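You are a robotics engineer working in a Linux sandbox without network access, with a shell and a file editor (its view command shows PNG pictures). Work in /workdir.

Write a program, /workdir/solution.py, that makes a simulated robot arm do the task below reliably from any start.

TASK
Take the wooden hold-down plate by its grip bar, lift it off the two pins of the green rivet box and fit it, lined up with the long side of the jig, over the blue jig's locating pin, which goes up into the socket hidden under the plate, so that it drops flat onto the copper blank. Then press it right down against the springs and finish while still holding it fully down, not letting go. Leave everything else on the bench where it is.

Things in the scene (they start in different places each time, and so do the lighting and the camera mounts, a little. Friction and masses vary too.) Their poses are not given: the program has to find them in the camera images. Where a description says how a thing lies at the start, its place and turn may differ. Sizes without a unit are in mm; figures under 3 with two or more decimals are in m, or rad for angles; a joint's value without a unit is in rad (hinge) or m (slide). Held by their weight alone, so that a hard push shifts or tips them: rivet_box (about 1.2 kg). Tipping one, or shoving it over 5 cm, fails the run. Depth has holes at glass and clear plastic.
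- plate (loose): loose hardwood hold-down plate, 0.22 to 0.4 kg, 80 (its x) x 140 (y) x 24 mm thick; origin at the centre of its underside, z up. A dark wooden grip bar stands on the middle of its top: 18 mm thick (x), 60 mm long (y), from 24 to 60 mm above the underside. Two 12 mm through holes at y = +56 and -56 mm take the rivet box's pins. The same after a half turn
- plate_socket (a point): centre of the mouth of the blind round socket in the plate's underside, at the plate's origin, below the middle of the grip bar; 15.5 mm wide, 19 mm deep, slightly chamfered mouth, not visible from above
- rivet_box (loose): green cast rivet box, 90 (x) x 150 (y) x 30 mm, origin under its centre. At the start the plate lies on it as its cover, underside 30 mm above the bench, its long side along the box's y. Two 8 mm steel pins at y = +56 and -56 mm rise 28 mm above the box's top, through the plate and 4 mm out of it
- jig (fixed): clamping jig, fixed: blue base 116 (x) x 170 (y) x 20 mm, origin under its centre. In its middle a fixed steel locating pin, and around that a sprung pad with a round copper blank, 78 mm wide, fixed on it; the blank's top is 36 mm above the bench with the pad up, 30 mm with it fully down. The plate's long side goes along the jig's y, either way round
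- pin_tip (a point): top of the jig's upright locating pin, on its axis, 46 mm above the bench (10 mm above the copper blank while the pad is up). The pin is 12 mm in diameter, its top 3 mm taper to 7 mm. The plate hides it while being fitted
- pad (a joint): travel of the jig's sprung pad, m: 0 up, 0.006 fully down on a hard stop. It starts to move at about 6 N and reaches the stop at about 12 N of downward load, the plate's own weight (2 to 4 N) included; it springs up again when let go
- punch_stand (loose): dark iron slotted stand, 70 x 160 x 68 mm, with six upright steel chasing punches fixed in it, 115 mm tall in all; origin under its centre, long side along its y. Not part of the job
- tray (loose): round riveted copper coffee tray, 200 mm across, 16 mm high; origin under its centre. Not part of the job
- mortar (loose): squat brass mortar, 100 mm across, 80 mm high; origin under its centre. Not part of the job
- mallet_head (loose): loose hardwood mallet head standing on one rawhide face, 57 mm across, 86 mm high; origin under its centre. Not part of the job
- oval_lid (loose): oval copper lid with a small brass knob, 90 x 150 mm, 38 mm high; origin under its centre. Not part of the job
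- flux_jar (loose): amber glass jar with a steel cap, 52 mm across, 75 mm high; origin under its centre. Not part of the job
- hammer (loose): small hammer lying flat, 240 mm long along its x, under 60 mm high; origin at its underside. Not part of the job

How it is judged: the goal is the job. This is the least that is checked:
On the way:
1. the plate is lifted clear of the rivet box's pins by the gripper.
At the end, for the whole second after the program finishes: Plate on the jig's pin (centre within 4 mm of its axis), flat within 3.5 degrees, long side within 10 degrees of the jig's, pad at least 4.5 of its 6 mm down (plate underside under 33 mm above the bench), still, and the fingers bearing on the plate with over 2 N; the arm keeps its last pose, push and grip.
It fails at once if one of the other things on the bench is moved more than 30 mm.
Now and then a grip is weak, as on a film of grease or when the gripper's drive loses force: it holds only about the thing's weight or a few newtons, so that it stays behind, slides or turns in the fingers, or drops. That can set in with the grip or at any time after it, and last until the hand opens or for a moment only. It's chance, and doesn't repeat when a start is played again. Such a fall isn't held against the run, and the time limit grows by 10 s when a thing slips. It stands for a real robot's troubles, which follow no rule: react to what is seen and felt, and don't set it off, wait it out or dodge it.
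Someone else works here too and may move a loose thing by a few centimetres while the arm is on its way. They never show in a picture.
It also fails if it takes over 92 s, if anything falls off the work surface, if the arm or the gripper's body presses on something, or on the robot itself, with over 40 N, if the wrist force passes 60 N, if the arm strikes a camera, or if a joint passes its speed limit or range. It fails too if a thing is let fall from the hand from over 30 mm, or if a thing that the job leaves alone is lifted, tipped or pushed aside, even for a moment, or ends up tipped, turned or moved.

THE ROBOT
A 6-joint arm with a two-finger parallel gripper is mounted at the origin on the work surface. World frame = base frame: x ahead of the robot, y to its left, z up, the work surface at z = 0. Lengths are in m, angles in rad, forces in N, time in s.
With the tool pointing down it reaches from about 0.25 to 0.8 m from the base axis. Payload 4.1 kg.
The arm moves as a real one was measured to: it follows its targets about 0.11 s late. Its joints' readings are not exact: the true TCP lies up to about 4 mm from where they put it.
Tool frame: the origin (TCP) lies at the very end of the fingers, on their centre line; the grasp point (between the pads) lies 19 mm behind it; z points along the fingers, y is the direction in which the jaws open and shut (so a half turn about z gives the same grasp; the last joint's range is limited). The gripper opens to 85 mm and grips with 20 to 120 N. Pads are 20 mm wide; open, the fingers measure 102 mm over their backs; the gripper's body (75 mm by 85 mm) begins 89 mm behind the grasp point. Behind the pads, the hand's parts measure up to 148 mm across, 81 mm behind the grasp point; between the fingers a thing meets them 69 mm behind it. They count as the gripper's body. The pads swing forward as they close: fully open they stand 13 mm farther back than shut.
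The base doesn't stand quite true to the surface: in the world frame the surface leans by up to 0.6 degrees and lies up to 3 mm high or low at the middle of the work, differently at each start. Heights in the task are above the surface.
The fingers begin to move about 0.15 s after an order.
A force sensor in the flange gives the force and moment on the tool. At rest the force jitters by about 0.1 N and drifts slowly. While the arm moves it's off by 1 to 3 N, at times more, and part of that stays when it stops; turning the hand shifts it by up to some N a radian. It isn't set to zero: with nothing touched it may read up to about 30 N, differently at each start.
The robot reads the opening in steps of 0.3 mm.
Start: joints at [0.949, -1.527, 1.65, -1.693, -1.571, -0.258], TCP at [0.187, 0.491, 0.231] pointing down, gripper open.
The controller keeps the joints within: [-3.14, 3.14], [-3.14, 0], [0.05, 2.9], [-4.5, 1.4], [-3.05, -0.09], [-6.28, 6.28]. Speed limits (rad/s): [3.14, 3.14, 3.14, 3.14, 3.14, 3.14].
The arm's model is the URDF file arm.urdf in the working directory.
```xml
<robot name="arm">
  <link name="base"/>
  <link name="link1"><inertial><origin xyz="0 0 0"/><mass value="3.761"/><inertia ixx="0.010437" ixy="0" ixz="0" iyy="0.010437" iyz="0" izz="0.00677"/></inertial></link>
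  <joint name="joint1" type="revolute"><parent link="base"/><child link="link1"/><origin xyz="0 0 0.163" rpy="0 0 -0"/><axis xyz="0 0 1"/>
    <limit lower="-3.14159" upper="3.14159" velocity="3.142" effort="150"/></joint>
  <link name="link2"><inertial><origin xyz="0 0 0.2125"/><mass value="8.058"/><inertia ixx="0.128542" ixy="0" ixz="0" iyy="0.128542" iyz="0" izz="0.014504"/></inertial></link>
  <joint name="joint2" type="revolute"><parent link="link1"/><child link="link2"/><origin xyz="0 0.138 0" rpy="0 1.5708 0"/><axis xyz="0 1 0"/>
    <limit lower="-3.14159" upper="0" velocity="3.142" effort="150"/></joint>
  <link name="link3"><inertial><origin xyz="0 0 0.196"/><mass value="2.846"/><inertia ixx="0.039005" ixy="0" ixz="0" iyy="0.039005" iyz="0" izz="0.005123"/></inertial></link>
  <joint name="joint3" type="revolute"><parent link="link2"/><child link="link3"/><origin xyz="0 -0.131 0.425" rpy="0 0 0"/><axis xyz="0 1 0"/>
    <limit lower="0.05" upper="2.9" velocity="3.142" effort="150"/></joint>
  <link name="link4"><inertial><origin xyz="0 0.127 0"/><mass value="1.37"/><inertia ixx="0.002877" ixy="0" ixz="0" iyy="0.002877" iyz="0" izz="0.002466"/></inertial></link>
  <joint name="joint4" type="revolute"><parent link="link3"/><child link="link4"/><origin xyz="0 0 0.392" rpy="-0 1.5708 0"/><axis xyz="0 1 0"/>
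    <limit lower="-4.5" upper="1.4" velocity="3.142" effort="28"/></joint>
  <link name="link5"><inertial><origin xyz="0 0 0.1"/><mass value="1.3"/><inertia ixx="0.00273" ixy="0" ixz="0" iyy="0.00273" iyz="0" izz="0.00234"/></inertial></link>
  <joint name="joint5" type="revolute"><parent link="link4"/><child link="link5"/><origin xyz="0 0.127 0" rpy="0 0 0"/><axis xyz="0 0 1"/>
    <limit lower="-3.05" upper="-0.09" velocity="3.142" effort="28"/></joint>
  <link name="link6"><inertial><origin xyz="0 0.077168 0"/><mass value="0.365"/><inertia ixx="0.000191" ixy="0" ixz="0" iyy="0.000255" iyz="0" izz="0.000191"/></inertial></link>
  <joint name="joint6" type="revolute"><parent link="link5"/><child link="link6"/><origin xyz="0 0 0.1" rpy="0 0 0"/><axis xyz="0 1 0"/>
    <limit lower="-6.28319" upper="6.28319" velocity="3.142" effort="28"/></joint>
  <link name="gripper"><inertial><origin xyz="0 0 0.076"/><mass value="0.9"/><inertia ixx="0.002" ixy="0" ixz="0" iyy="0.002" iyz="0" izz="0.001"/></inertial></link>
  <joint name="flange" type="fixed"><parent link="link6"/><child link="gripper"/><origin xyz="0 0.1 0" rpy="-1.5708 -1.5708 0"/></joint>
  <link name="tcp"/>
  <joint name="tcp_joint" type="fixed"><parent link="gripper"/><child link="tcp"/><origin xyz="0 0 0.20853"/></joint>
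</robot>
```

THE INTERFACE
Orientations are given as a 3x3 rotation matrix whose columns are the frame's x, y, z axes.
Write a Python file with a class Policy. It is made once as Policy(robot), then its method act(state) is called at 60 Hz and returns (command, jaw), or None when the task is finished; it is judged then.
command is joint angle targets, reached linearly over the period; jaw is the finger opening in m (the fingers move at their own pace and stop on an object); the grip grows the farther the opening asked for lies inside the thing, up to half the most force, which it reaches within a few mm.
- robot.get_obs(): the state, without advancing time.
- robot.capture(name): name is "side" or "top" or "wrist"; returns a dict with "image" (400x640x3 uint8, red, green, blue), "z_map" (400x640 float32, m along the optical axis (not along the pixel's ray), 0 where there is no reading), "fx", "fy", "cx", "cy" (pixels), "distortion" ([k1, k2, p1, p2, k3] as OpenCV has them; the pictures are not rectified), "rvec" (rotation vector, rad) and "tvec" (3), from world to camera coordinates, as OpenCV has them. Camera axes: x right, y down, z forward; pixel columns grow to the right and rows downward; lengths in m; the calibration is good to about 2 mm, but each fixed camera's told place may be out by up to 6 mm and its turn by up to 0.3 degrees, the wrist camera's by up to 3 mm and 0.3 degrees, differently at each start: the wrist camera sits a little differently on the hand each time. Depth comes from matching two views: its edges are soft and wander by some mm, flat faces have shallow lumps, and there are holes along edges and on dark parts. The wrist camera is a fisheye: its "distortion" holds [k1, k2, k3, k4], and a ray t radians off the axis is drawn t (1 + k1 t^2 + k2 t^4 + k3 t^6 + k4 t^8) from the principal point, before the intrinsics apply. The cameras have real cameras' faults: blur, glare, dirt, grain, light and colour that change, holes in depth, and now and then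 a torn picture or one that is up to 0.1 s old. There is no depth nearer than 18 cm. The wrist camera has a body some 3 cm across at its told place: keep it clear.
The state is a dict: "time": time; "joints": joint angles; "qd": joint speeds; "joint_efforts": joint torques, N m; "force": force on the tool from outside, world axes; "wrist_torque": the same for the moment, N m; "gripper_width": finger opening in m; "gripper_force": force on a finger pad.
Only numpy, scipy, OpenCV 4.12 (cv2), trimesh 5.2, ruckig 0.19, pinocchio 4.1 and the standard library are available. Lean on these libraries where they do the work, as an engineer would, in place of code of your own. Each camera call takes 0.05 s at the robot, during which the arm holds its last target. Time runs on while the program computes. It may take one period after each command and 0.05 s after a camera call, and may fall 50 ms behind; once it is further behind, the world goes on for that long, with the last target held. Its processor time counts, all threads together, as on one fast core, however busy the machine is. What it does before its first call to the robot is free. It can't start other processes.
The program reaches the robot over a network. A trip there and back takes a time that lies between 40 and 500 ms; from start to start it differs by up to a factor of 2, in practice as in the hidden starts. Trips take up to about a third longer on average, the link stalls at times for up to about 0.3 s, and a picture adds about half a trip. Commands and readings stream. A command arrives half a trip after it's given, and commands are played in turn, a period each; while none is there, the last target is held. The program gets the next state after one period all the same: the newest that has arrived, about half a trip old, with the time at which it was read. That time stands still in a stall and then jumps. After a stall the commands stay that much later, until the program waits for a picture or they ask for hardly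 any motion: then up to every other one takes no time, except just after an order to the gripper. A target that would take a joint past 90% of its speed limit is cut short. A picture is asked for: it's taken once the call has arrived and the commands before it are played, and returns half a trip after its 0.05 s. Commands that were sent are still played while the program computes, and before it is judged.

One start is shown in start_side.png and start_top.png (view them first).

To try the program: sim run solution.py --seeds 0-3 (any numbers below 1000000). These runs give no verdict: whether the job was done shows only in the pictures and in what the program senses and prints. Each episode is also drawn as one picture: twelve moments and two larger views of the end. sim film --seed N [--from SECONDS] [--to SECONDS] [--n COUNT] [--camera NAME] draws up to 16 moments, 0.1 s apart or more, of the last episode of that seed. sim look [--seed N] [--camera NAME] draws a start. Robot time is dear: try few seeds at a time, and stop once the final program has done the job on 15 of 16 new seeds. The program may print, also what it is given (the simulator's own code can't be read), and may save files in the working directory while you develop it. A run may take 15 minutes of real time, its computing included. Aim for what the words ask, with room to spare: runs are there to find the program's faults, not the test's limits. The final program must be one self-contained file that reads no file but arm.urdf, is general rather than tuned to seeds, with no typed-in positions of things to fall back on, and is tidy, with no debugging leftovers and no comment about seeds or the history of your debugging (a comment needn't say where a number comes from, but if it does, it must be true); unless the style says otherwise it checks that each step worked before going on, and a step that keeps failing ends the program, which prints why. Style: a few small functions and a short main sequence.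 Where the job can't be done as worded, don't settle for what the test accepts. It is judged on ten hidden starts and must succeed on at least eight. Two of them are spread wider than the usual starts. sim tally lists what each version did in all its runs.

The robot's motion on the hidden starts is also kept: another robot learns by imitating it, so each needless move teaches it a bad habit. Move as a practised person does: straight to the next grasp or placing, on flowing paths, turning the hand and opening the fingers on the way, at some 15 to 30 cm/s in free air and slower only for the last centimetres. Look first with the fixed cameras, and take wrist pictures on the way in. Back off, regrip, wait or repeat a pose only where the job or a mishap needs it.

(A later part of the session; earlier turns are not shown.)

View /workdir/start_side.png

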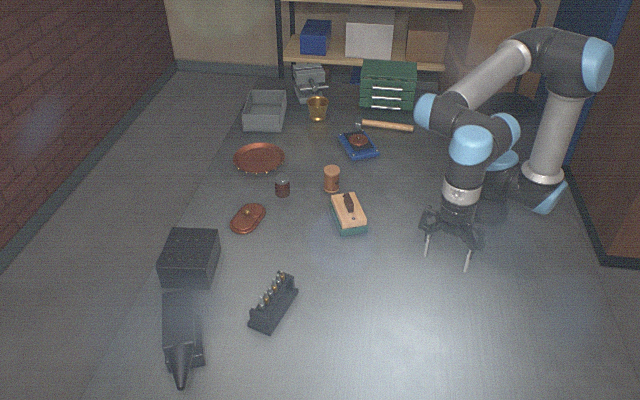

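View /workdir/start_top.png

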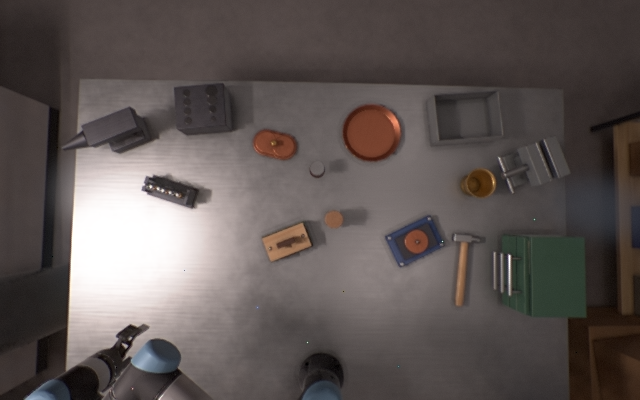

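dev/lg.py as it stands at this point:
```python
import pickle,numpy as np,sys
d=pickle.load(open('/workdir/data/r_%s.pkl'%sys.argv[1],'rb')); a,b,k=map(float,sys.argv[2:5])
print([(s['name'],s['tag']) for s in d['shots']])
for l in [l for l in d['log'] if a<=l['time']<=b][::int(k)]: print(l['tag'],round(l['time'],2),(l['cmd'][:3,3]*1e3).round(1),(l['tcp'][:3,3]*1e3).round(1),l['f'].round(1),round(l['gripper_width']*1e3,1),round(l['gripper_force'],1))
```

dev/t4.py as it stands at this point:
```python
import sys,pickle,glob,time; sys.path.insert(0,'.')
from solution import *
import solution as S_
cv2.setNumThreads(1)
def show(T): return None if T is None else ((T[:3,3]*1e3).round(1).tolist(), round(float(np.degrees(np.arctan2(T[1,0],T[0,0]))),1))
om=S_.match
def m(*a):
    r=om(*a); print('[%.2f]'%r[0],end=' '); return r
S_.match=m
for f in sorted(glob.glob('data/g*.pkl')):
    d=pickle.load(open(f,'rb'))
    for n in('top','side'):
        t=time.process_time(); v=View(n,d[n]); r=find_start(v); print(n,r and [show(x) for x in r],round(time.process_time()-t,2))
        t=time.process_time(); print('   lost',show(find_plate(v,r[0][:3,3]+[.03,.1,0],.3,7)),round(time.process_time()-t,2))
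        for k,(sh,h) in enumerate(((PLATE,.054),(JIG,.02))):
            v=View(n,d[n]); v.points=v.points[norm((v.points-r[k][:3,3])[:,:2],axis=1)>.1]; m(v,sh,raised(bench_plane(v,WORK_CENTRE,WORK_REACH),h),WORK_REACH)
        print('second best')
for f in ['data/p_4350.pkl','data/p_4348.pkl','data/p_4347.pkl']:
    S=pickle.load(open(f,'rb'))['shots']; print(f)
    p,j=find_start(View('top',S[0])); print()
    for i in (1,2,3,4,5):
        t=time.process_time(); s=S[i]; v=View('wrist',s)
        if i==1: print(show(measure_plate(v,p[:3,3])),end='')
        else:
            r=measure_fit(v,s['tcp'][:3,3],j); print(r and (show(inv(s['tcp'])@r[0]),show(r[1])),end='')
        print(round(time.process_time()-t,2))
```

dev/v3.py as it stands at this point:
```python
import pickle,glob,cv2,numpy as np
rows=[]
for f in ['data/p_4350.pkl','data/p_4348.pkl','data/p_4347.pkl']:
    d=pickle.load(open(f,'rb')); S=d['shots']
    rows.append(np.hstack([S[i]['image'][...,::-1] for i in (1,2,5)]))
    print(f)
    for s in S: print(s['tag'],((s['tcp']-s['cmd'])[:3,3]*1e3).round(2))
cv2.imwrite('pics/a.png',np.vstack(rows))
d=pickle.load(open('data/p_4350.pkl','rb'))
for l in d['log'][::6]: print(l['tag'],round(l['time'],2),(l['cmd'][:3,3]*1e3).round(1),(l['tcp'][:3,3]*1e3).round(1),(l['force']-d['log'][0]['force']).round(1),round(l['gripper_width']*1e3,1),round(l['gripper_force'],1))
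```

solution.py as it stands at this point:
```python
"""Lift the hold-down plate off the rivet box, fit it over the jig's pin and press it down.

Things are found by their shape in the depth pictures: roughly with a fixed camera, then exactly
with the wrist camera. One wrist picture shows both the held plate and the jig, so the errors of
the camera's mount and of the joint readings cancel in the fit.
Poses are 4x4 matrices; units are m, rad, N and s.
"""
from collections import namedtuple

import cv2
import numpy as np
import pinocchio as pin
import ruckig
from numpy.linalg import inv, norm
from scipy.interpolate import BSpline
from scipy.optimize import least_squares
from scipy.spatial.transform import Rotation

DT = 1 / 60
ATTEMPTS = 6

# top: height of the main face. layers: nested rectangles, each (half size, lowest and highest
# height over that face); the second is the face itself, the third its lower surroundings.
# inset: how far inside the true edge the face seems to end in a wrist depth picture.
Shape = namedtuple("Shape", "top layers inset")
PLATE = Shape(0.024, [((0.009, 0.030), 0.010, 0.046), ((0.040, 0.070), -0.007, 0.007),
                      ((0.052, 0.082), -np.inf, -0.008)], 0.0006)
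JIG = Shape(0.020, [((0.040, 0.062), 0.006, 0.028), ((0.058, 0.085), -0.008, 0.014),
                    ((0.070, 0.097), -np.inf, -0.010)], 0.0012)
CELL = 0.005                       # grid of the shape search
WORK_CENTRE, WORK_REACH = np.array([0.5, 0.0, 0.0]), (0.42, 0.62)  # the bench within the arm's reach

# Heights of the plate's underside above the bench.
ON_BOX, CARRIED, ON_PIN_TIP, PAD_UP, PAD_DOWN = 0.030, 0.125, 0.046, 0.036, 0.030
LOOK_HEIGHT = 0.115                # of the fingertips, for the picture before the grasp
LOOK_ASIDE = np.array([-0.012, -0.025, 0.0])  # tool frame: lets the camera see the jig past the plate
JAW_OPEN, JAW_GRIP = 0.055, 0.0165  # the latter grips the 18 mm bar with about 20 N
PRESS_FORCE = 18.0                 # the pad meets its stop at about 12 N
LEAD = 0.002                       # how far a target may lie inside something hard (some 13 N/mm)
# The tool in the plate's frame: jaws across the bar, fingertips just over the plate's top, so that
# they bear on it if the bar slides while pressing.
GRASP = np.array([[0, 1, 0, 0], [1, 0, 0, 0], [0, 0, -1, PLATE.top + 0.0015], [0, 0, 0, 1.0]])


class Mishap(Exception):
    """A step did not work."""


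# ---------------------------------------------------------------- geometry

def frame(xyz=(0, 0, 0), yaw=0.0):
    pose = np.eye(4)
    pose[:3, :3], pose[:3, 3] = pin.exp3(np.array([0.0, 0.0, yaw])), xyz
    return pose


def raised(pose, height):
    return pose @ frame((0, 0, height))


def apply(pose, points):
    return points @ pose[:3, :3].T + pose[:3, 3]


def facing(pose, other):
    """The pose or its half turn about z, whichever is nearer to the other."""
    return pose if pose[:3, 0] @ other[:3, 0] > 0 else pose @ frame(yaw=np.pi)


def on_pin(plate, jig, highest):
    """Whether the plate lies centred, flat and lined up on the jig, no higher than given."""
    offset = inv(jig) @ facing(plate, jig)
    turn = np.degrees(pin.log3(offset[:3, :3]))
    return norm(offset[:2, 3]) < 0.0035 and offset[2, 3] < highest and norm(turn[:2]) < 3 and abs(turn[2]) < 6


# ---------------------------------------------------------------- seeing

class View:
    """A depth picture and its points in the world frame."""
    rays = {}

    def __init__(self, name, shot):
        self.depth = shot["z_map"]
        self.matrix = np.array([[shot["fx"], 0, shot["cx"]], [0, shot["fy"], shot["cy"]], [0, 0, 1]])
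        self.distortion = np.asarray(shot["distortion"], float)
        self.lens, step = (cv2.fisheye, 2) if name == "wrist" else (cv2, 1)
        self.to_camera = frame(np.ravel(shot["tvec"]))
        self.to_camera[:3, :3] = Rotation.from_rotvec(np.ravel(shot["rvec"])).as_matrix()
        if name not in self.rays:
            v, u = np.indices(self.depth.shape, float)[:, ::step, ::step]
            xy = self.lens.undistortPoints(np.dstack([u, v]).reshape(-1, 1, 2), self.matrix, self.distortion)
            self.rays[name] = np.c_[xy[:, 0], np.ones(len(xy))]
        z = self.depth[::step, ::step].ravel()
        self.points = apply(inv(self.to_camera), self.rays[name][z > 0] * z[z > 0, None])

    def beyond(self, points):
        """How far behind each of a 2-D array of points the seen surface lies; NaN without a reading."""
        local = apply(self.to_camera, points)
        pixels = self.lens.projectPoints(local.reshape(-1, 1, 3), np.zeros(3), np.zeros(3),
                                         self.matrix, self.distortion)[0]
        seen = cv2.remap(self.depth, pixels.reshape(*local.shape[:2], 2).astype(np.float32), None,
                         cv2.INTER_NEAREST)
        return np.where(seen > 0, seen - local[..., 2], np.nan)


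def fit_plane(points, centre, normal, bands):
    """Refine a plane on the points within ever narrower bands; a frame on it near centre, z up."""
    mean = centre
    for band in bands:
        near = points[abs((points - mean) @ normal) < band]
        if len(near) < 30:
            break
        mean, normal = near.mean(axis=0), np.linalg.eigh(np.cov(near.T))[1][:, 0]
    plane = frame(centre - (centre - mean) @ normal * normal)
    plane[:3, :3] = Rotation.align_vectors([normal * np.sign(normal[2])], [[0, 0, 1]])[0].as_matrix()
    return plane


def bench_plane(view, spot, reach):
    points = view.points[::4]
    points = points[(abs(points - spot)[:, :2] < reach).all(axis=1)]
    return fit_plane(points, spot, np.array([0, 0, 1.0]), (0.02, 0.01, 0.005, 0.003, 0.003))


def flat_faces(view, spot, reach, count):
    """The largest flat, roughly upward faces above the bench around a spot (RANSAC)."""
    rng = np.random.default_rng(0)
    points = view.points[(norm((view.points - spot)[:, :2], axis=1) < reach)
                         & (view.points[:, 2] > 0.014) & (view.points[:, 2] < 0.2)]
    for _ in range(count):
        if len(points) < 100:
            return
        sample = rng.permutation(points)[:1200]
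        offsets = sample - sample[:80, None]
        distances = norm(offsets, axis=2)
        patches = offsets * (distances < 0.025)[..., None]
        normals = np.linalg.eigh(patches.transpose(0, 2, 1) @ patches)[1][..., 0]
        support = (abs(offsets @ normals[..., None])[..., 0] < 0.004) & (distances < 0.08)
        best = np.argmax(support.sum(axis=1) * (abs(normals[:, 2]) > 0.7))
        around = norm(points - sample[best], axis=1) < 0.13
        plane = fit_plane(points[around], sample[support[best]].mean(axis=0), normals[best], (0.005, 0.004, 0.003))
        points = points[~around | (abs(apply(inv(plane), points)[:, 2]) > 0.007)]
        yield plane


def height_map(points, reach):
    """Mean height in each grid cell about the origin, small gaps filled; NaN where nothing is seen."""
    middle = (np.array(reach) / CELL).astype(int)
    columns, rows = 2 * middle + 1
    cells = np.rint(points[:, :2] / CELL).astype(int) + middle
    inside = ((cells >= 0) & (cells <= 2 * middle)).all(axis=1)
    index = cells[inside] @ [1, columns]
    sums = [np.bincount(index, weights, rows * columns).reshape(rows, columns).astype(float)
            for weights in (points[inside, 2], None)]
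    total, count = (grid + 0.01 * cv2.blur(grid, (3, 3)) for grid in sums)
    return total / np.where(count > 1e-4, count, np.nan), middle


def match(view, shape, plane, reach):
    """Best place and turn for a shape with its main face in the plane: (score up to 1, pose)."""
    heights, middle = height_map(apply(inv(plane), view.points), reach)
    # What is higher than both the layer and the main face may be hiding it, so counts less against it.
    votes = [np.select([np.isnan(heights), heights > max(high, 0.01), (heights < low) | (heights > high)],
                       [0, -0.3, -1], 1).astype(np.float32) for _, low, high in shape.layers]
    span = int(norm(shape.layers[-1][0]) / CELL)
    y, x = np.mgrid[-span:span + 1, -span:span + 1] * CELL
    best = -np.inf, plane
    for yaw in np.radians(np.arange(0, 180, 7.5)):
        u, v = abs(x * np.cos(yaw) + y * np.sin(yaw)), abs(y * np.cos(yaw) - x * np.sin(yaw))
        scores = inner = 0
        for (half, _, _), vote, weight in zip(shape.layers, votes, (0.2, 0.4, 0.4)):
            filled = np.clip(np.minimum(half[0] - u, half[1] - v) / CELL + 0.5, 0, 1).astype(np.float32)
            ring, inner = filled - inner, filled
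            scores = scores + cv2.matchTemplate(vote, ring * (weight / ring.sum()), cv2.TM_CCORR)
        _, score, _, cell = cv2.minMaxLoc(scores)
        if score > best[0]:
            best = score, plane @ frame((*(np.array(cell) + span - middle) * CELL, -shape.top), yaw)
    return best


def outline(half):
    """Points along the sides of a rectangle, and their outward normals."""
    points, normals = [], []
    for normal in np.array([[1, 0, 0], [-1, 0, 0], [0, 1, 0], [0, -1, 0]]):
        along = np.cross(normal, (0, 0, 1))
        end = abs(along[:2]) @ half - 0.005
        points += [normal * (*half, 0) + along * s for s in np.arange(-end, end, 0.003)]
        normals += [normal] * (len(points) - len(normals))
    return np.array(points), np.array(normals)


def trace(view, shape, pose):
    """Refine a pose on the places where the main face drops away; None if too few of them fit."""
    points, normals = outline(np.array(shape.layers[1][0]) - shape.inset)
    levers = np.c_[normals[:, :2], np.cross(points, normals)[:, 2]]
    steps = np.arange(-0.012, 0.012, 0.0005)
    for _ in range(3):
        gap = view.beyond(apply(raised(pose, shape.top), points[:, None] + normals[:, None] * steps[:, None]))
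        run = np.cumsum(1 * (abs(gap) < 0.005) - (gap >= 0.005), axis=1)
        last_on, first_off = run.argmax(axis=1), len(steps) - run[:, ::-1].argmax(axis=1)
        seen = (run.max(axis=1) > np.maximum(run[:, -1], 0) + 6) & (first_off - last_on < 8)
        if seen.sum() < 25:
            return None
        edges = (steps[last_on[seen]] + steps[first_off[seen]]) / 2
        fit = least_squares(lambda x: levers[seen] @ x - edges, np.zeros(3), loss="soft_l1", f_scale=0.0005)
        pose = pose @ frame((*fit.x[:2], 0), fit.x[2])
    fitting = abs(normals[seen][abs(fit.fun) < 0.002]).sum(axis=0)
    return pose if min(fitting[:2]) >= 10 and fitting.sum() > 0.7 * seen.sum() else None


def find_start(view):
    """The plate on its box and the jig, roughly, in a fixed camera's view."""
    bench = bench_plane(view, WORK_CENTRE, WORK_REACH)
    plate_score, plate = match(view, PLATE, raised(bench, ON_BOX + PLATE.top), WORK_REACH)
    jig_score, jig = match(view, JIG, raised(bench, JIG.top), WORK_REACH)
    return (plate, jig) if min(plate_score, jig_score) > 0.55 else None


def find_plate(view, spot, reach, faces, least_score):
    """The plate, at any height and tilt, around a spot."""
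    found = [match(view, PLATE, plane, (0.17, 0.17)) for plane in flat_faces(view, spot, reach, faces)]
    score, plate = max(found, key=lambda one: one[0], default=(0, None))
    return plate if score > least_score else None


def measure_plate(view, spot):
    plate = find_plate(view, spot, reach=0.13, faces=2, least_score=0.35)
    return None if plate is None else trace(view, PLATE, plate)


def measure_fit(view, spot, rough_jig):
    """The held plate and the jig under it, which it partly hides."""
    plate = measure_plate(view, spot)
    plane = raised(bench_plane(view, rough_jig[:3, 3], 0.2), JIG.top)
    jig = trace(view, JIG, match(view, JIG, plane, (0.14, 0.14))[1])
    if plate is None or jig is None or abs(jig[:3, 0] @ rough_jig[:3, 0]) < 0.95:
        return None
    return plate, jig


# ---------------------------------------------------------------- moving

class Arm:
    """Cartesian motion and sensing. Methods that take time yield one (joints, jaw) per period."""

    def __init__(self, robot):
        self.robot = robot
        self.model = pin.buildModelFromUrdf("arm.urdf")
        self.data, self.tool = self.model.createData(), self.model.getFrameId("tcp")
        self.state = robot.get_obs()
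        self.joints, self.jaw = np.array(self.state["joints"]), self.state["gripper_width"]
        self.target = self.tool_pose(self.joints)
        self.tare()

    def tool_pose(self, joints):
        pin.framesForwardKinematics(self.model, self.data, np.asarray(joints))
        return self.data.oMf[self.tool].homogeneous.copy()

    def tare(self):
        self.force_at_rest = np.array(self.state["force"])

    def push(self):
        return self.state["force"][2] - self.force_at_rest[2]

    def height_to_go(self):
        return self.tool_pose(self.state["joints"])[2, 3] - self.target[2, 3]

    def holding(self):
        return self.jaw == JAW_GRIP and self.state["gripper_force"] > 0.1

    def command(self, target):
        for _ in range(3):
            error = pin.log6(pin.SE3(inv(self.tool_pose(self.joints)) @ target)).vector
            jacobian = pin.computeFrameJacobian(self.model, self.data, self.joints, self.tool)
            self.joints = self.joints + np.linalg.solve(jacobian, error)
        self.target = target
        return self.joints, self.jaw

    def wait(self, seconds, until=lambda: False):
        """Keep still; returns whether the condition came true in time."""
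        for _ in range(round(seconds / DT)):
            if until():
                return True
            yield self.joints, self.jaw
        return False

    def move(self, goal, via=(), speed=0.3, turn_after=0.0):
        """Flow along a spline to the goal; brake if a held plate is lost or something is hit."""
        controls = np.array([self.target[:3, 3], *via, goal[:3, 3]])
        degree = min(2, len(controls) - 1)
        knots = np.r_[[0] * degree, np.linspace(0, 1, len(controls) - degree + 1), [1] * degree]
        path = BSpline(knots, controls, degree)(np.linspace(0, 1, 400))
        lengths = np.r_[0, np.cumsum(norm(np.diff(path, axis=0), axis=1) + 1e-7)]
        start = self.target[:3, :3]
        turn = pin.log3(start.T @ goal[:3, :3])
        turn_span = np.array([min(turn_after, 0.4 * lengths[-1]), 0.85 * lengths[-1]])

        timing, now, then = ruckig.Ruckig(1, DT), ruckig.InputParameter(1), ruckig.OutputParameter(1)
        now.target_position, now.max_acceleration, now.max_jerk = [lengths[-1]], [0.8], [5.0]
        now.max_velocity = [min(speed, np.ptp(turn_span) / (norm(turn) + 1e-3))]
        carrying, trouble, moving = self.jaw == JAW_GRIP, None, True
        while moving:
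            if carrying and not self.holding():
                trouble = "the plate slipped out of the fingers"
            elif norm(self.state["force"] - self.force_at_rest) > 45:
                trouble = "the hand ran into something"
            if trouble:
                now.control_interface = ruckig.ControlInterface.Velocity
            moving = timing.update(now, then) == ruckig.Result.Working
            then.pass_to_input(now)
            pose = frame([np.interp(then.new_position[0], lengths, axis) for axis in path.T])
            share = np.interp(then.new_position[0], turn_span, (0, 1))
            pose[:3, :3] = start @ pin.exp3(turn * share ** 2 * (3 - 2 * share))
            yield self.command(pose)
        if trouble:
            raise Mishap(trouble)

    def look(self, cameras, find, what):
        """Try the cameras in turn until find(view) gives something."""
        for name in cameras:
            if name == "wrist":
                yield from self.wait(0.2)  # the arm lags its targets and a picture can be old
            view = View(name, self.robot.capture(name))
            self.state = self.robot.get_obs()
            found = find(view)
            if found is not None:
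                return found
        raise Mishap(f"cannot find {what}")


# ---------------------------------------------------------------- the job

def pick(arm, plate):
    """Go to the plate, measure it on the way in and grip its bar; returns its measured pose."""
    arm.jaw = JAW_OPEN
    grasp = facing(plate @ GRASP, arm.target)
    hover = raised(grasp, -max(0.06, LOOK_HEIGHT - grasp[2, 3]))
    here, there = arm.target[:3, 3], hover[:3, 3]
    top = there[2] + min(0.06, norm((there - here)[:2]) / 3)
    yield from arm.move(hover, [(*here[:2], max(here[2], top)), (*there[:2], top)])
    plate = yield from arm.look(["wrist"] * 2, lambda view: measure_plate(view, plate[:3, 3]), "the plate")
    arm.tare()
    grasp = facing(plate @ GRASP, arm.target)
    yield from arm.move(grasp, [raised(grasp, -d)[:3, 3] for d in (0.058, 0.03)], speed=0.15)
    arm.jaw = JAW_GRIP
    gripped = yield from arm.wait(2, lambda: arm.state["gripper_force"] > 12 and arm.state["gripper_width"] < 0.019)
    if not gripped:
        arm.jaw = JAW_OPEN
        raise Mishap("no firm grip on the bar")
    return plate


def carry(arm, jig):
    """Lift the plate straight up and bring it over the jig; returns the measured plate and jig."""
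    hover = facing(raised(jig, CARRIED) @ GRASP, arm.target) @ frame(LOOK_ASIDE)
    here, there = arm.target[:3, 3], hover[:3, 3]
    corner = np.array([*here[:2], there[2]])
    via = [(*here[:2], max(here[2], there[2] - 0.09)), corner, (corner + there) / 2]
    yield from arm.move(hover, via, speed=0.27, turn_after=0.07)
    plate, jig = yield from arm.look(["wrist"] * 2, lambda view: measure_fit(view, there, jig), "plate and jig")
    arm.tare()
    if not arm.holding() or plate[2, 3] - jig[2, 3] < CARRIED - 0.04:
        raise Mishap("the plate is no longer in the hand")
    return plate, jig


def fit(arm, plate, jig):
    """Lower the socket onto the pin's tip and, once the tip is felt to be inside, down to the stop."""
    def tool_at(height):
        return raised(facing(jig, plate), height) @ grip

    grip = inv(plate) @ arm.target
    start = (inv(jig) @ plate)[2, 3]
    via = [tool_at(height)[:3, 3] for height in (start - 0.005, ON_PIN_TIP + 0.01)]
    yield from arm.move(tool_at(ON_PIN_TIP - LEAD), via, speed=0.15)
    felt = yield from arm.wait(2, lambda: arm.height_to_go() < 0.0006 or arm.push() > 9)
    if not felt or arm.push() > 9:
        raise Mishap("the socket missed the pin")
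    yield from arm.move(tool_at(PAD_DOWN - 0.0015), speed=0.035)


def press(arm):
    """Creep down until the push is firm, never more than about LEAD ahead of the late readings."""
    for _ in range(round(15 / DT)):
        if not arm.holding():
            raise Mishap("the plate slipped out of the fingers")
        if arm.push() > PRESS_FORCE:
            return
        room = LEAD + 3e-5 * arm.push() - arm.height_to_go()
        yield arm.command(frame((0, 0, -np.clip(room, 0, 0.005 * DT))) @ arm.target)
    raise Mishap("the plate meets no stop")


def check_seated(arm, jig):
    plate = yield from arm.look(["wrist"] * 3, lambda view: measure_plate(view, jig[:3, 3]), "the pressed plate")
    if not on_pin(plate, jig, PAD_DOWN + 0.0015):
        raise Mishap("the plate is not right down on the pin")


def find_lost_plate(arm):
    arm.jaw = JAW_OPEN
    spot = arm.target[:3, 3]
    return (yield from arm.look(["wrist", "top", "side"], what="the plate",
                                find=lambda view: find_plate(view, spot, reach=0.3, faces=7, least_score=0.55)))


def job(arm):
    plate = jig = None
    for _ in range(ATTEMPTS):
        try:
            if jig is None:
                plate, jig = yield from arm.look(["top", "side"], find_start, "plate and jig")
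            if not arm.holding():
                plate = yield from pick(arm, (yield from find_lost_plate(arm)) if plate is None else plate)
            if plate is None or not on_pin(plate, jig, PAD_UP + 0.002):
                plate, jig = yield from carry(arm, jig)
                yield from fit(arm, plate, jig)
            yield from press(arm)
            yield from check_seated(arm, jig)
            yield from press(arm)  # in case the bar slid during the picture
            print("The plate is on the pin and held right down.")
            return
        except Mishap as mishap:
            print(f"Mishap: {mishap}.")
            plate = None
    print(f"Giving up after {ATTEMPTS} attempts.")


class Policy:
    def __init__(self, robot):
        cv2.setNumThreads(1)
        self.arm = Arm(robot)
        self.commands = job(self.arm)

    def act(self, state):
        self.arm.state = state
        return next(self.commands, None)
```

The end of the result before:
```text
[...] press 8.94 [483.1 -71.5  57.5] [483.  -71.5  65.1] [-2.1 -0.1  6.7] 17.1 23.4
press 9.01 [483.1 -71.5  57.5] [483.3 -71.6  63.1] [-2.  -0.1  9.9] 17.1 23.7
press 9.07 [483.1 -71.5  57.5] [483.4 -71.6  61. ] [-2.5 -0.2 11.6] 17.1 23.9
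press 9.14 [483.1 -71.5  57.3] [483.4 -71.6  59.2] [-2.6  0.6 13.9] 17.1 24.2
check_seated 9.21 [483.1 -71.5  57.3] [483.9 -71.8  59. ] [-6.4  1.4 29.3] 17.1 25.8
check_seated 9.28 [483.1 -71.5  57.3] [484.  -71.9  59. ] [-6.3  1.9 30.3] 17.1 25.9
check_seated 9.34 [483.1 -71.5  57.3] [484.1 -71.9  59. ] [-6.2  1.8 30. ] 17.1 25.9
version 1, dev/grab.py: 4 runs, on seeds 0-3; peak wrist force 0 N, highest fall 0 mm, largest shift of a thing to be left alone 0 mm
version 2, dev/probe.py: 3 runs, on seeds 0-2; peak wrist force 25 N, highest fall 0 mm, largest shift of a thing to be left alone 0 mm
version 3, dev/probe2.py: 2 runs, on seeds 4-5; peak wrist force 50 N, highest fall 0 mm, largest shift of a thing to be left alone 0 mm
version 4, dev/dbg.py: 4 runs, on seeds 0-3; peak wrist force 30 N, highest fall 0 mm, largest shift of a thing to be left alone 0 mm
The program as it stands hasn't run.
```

```bash
cd /workdir; cat > dev/t5.py <<'E'
import sys,pickle,glob,time; sys.path.insert(0,'.')
src=open('solution.py').read().replace("    return pose if min(fitting","    print('  trace',seen.sum(),fitting[:2],round(fit.fun.std()*1e3,2),end='')\n    return pose if min(fitting").replace("    return best\n","    print(' [%.2f]'%best[0],end='')\n    return best\n")
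exec(src)
def show(T): return None if T is None else ((T[:3,3]*1e3).round(1).tolist(), round(float(np.degrees(np.arctan2(T[1,0],T[0,0]))),1))
ims=[]
for f in sys.argv[1:]:
    S=pickle.load(open(f,'rb'))['shots']; print(f,end='')
    p,j=find_start(View('top',S[0])); print()
    for s in S[1:]:
        v=View(s['name'],s); print('  ',s['tag'][:5],end='')
        if s['tag']=='carry':
            r=measure_fit(v,s['cmd'][:3,3],j); print(r and (show(inv(s['cmd'])@r[0]),show(r[1])))
            ims.append(np.hstack([s['image'][...,::-1],cv2.applyColorMap(np.clip((s['z_map']-.18)/.2*255,0,255).astype('uint8'),cv2.COLORMAP_TURBO)]))
        elif s['tag']=='find_lost_plate': print(show(find_plate(v,s['cmd'][:3,3],.3,7,.55)))
        else: print(show(measure_plate(v,s['cmd'][:3,3])))
if ims: cv2.imwrite('pics/a.png',np.vstack(ims[:4]))
E
python3 dev/t5.py data/r_8687.pkl data/r_8689.pkl data/r_8690.pkl data/r_8686.pkl; python3 dev/lg.py 8687 5.2 6.8 3
```

View /workdir/pics/a.png

```text
data/r_8687.pkl [0.86] [0.79]
   pick [0.75] [-0.07]  trace 112 [68 43] 0.47([405.2, -142.8, 32.6], 31.9)
   carry [0.51] [0.16]  trace 57 [57  0] 0.5 [0.29]  trace 98 [55 43] 0.46None
   carry [0.50] [0.15]  trace 93 [64 29] 0.45 [0.30]  trace 99 [55 44] 0.5(([-0.0, -2.1, 26.1], -90.3), ([579.7, 188.5, 2.1], 174.5))
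   check [0.56] [0.43]  trace 93 [64 29] 0.35([580.7, 188.5, 32.0], 174.4)
data/r_8689.pkl [0.82] [0.83]
   pick [0.68] [-0.08]  trace 102 [56 46] 0.49([427.5, 258.5, 35.6], 147.9)
   carry [0.48] [0.21]  trace 96 [65 31] 0.47 [0.27]  trace 96 [57 39] 0.52(([0.6, 0.7, 25.8], 90.0), ([483.2, -70.8, 3.2], 16.5))
   check [0.56] [0.44]  trace 96 [65 31] 0.38([484.5, -71.1, 33.6], 16.7)
data/r_8690.pkl [0.84] [0.84]
   pick [0.68] [-0.04]  trace 103 [57 45] 0.86([475.5, 277.2, 31.9], 152.6)
   carry [0.52] [0.19]  trace 94 [65 29] 0.53 [0.27]  trace 97 [60 37] 0.45(([0.6, 0.5, 25.9], -90.0), ([494.7, -70.7, -1.0], 150.0))
   check [0.52] [0.44]  trace 95 [65 29] 0.47([495.4, -71.3, 29.0], 149.9)
data/r_8686.pkl [0.84] [0.83]
   pick [0.73] [-0.09]  trace 110 [65 45] 0.4([441.1, -221.1, 27.5], 6.3)
   carry [0.50] [0.24]  trace 91 [62 29] 0.56 [0.30]  trace 99 [61 38] 0.42(([0.5, -0.1, 25.8], -90.2), ([513.5, 127.7, -0.9], 157.1))
   check [0.51] [0.45]  trace 93 [63 29] 0.41([514.3, 127.9, 29.4], 157.1)
[('top', ''), ('wrist', 'pick'), ('wrist', 'carry'), ('wrist', 'carry'), ('wrist', 'check_seated')]
pick 5.21 [ 405.5 -142.7   58.1] [ 405.5 -142.5   64.6] [ 0.2 -0.2 -0.6] 54.9 0.0
pick 5.26 [ 405.5 -142.7   58.1] [ 405.4 -142.5   61.3] [-0.3  0.3 -1.1] 54.9 0.0
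pick 5.3 [ 405.5 -142.7   58.1] [ 405.4 -142.5   59.7] [-0.2 -0.6 -0.1] 54.9 0.0
pick 5.36 [ 405.5 -142.7   58.1] [ 405.4 -142.6   58.6] [-0.2 -0.4  0.1] 54.9 0.0
pick 5.41 [ 405.5 -142.7   58.1] [ 405.5 -142.6   58.2] [-0.2 -0.6  0.2] 54.9 0.0
pick 5.46 [ 405.5 -142.7   58.1] [ 405.5 -142.6   58.1] [-0.1 -0.4  0.3] 54.9 0.0
pick 5.51 [ 405.5 -142.7   58.1] [ 405.5 -142.7   58.1] [-0.1 -0.4  0.3] 49.1 0.0
pick 5.56 [ 405.5 -142.7   58.1] [ 405.5 -142.7   58.1] [ 0.  -0.4  0.4] 41.6 0.0
pick 5.61 [ 405.5 -142.7   58.1] [ 405.5 -142.7   58.1] [-0.2 -0.4  0.5] 34.1 0.0
pick 5.65 [ 405.5 -142.7   58.1] [ 405.5 -142.7   58.1] [-0.3 -0.4  0.3] 28.0 0.0
pick 5.71 [ 405.5 -142.7   58.1] [ 405.7 -142.6   58.1] [-1.  -0.2  0.4] 19.1 0.0
carry 5.76 [ 405.5 -142.7   58.2] [ 405.7 -142.7   58.2] [-0.4  0.8  3.3] 17.1 22.6
carry 5.81 [ 405.5 -142.7   58.9] [ 405.7 -142.7   58.2] [-0.2  0.5  3.7] 17.1 23.1
carry 5.86 [ 405.5 -142.7   60.9] [ 405.7 -142.7   58.2] [0.  0.5 3.5] 17.1 23.1
carry 5.91 [ 405.5 -142.7   64.7] [ 405.7 -142.7   58.2] [-0.   0.6  3.6] 17.1 23.1
carry 5.96 [ 405.5 -142.7   70.5] [ 405.7 -142.7   58.2] [0.1 0.5 3.7] 17.1 23.1
carry 6.01 [ 405.5 -142.7   78.3] [ 405.7 -142.7   58.2] [0.  0.6 3.6] 17.1 23.1
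carry 6.06 [ 405.5 -142.7   88.1] [ 405.7 -142.7   58.2] [-0.1  0.4  3.5] 17.1 23.1
carry 6.11 [ 405.5 -142.7   99.7] [ 405.7 -142.7   58.2] [-0.1  0.5  3.8] 17.1 23.1
carry 6.16 [ 405.9 -141.8  112.4] [ 405.7 -142.7   58.3] [0.5 0.3 3. ] 17.1 23.0
carry 6.21 [ 408.2 -136.8  124.5] [ 405.7 -142.6   58.3] [ 1.6 -0.1 -2.3] 17.1 22.6
carry 6.26 [ 412.2 -127.8  133.7] [ 405.5 -142.5   58.7] [ 0.8  0.6 -4.2] 17.1 22.5
carry 6.31 [ 417.1 -116.9  139.9] [ 405.3 -142.3   60.1] [ 1.3  0.5 -5.3] 17.1 22.5
carry 6.36 [ 422.4 -105.1  143.9] [ 405.3 -142.3   63. ] [ 1.3  1.  -6. ] 17.1 22.5
carry 6.41 [427.8 -93.  146.4] [ 405.3 -142.2   67.8] [ 1.7  1.2 -5.3] 17.1 22.5
carry 6.46 [433.3 -80.8 147.9] [ 405.3 -142.3   74.5] [ 1.6  0.6 -6.5] 17.1 22.5
carry 6.5 [438.8 -68.5 148.6] [ 405.3 -142.3   81.6] [ 1.7  0.  -6.3] 17.1 22.5
carry 6.56 [444.3 -56.2 148.7] [ 405.4 -142.4   93.6] [-0.6 -0.2 -4.9] 17.1 22.6
carry 6.61 [449.8 -43.9 148.7] [ 405.9 -141.5  105.3] [-1.4 -2.  -5.1] 17.1 22.6
carry 6.66 [455.3 -31.5 148.7] [ 407.8 -138.   117.1] [-1.7 -3.4 -3.3] 17.1 22.6
carry 6.7 [460.9 -19.2 148.7] [ 410.4 -132.7  125.7] [-2.5 -4.4 -1.8] 17.1 22.6
carry 6.76 [466.4  -6.9 148.7] [ 415.2 -122.2  135. ] [-0.4 -1.9 -1.8] 17.1 22.6
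```

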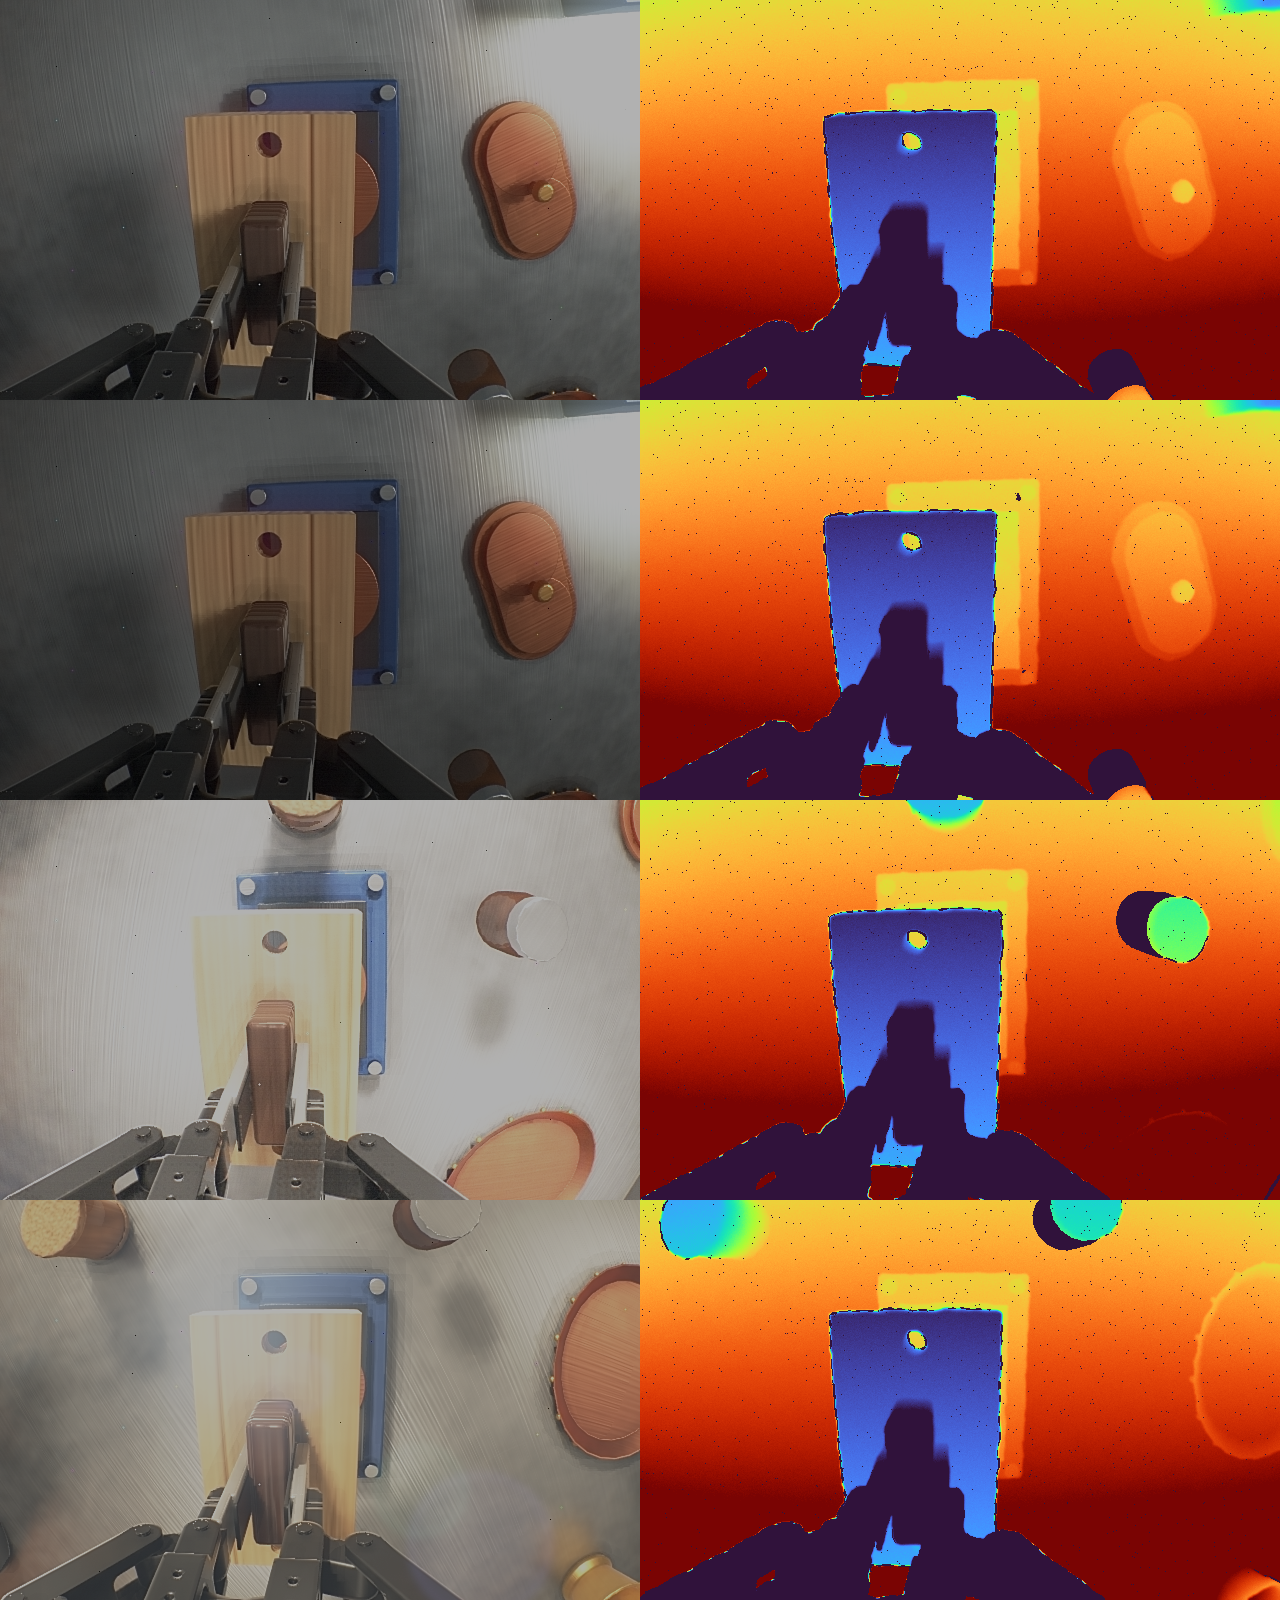

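```bash
cd /workdir; python3 - <<'E'
s=open('solution.py').read()
a=s.index("# top: height of the main face"); b=s.index("CELL =")
s=s[:a]+'''# A rectangular face (half size, height of its top) with a smaller boss on it: the plate's grip bar,
# the jig's pad. inset: how far inside its true edge the face seems to end in a wrist depth picture.
Shape = namedtuple("Shape", "half top boss_half boss_top inset")
PLATE = Shape(np.array([0.040, 0.070]), 0.024, np.array([0.009, 0.030]), 0.060, 0.0006)
JIG = Shape(np.array([0.058, 0.085]), 0.020, np.array([0.042, 0.064]), 0.034, 0.0012)
'''+s[b:]
a=s.index("def height_map"); b=s.index("def outline")
s=s[:a]+'''def grid(reach):
    """Points of the xy plane, CELL apart, up to reach (x, y) from the origin."""
    x, y = np.meshgrid(*(CELL * np.arange(-n, n + 1) for n in (np.array(reach) / CELL).astype(int)))
    return np.dstack([x, y, np.zeros_like(x)])


def match(view, shape, plane, reach):
    """Best place and turn for a shape with its face in the plane: (score up to 1, pose).

    The camera should see the boss and the face at their heights, and past the plane in a margin
    round the face. Places that are hidden or have no reading don't count.
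    """
    places, margin = grid(reach), shape.half + 0.012
    gaps = (view.beyond(apply(raised(plane, z), places)) for z in (shape.boss_top - shape.top, 0))
    boss, face = ((abs(gap) < 0.008).astype(np.float32) - (gap >= 0.008) for gap in gaps)
    window = grid([norm(margin)] * 2)
    middle, best = len(window) // 2, (-np.inf, plane)
    for yaw in np.radians(np.arange(0, 180, 7.5)):
        local = abs(apply(frame(yaw=-yaw), window)[..., :2])
        a, b, c = (np.clip((half - local).min(axis=2) / CELL + 0.5, 0, 1).astype(np.float32)
                   for half in (shape.boss_half, shape.half, margin))
        scores = (cv2.matchTemplate(boss, 0.2 * a / a.sum(), cv2.TM_CCORR)
                  + cv2.matchTemplate(face, 0.4 * ((b - a) / (b - a).sum() - (c - b) / (c - b).sum()), cv2.TM_CCORR))
        _, score, _, (column, row) = cv2.minMaxLoc(scores)
        if score > best[0]:
            best = score, raised(plane @ frame(places[row + middle, column + middle], yaw), -shape.top)
    return best


'''+s[b:]
s=s.replace("np.array(shape.layers[1][0]) - shape.inset","shape.half - shape.inset")
open('solution.py','w').write(s)
E
export OMP_NUM_THREADS=1 OPENBLAS_NUM_THREADS=1; sed -i 's/,.3,7)/,.3,7,.55)/' dev/t4.py; python3 dev/t4.py;  python3 dev/t5.py data/r_*.pkl
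```

```text
[0.77] [0.80] top [([444.7, -225.0, 30.9], 7.5), ([520.0, 125.0, 1.3], 157.5)] 0.25
[0.35] [0.73] [0.15] [-0.04] [0.02] [0.19] [0.17]    lost ([443.8, -224.2, 32.0], 7.5) 0.33
[0.76] [0.80] second best
[0.47] [0.66] side None 0.18
data/r_8686.pkl [0.77] [0.80]
   pick [0.74] [0.09]  trace 110 [65 45] 0.41([441.1, -221.2, 27.5], 6.3)
   carry [0.47] [0.30]  trace 93 [63 30] 0.51 [0.41]  trace 99 [61 38] 0.43(([0.4, -0.0, 25.8], -90.4), ([513.5, 127.7, -0.9], 157.2))
   check [0.46] [0.50]  trace 38 [38  0] 0.38None
data/r_8687.pkl [0.75] [0.80]
   pick [0.74] [0.09]  trace 112 [68 43] 0.47([405.2, -142.8, 32.6], 31.9)
   carry [0.48] [0.13]  trace 93 [64 29] 0.46 [0.44]  trace 98 [55 43] 0.46(([-0.1, -2.1, 26.1], -90.4), ([579.7, 188.2, 2.1], 174.5))
   carry [0.46] [0.13]  trace 93 [64 29] 0.45 [0.43]  trace 99 [55 44] 0.5(([0.0, -2.1, 26.1], -90.3), ([579.7, 188.5, 2.1], 174.5))
   check [0.47] [0.50]  trace 58 [37 21] 0.41([597.4, 231.4, -2.5], 84.6)
data/r_8689.pkl [0.73] [0.81]
   pick [0.74] [0.10]  trace 102 [56 46] 0.5([427.5, 258.5, 35.6], 147.9)
   carry [0.48] [0.31]  trace 96 [65 31] 0.5 [0.40]  trace 96 [57 39] 0.52(([0.7, 0.7, 25.8], 90.0), ([483.2, -70.8, 3.2], 16.5))
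   check [0.47] [0.51]  trace 59 [35 23] 0.44([459.6, -31.2, -0.2], 106.4)
data/r_8690.pkl [0.73] [0.81]
   pick [0.72] [0.07]  trace 103 [57 45] 0.87([475.5, 277.3, 31.9], 152.6)
   carry [0.46] [0.30]  trace 94 [65 29] 0.53 [0.41]  trace 97 [60 37] 0.45(([0.6, 0.5, 25.9], -90.0), ([494.7, -70.7, -1.0], 150.0))
   check [0.47] [0.51]  trace 59 [36 23] 0.41([506.5, -25.4, -4.8], 60.0)
Traceback (most recent call last):
  File "/workdir/dev/t4.py", line 14, in <module>
    t=time.process_time(); print('   lost',show(find_plate(v,r[0][:3,3]+[.03,.1,0],.3,7,.55)),round(time.process_time()-t,2))
                                                             ~^^^
TypeError: 'NoneType' object is not subscriptable
```

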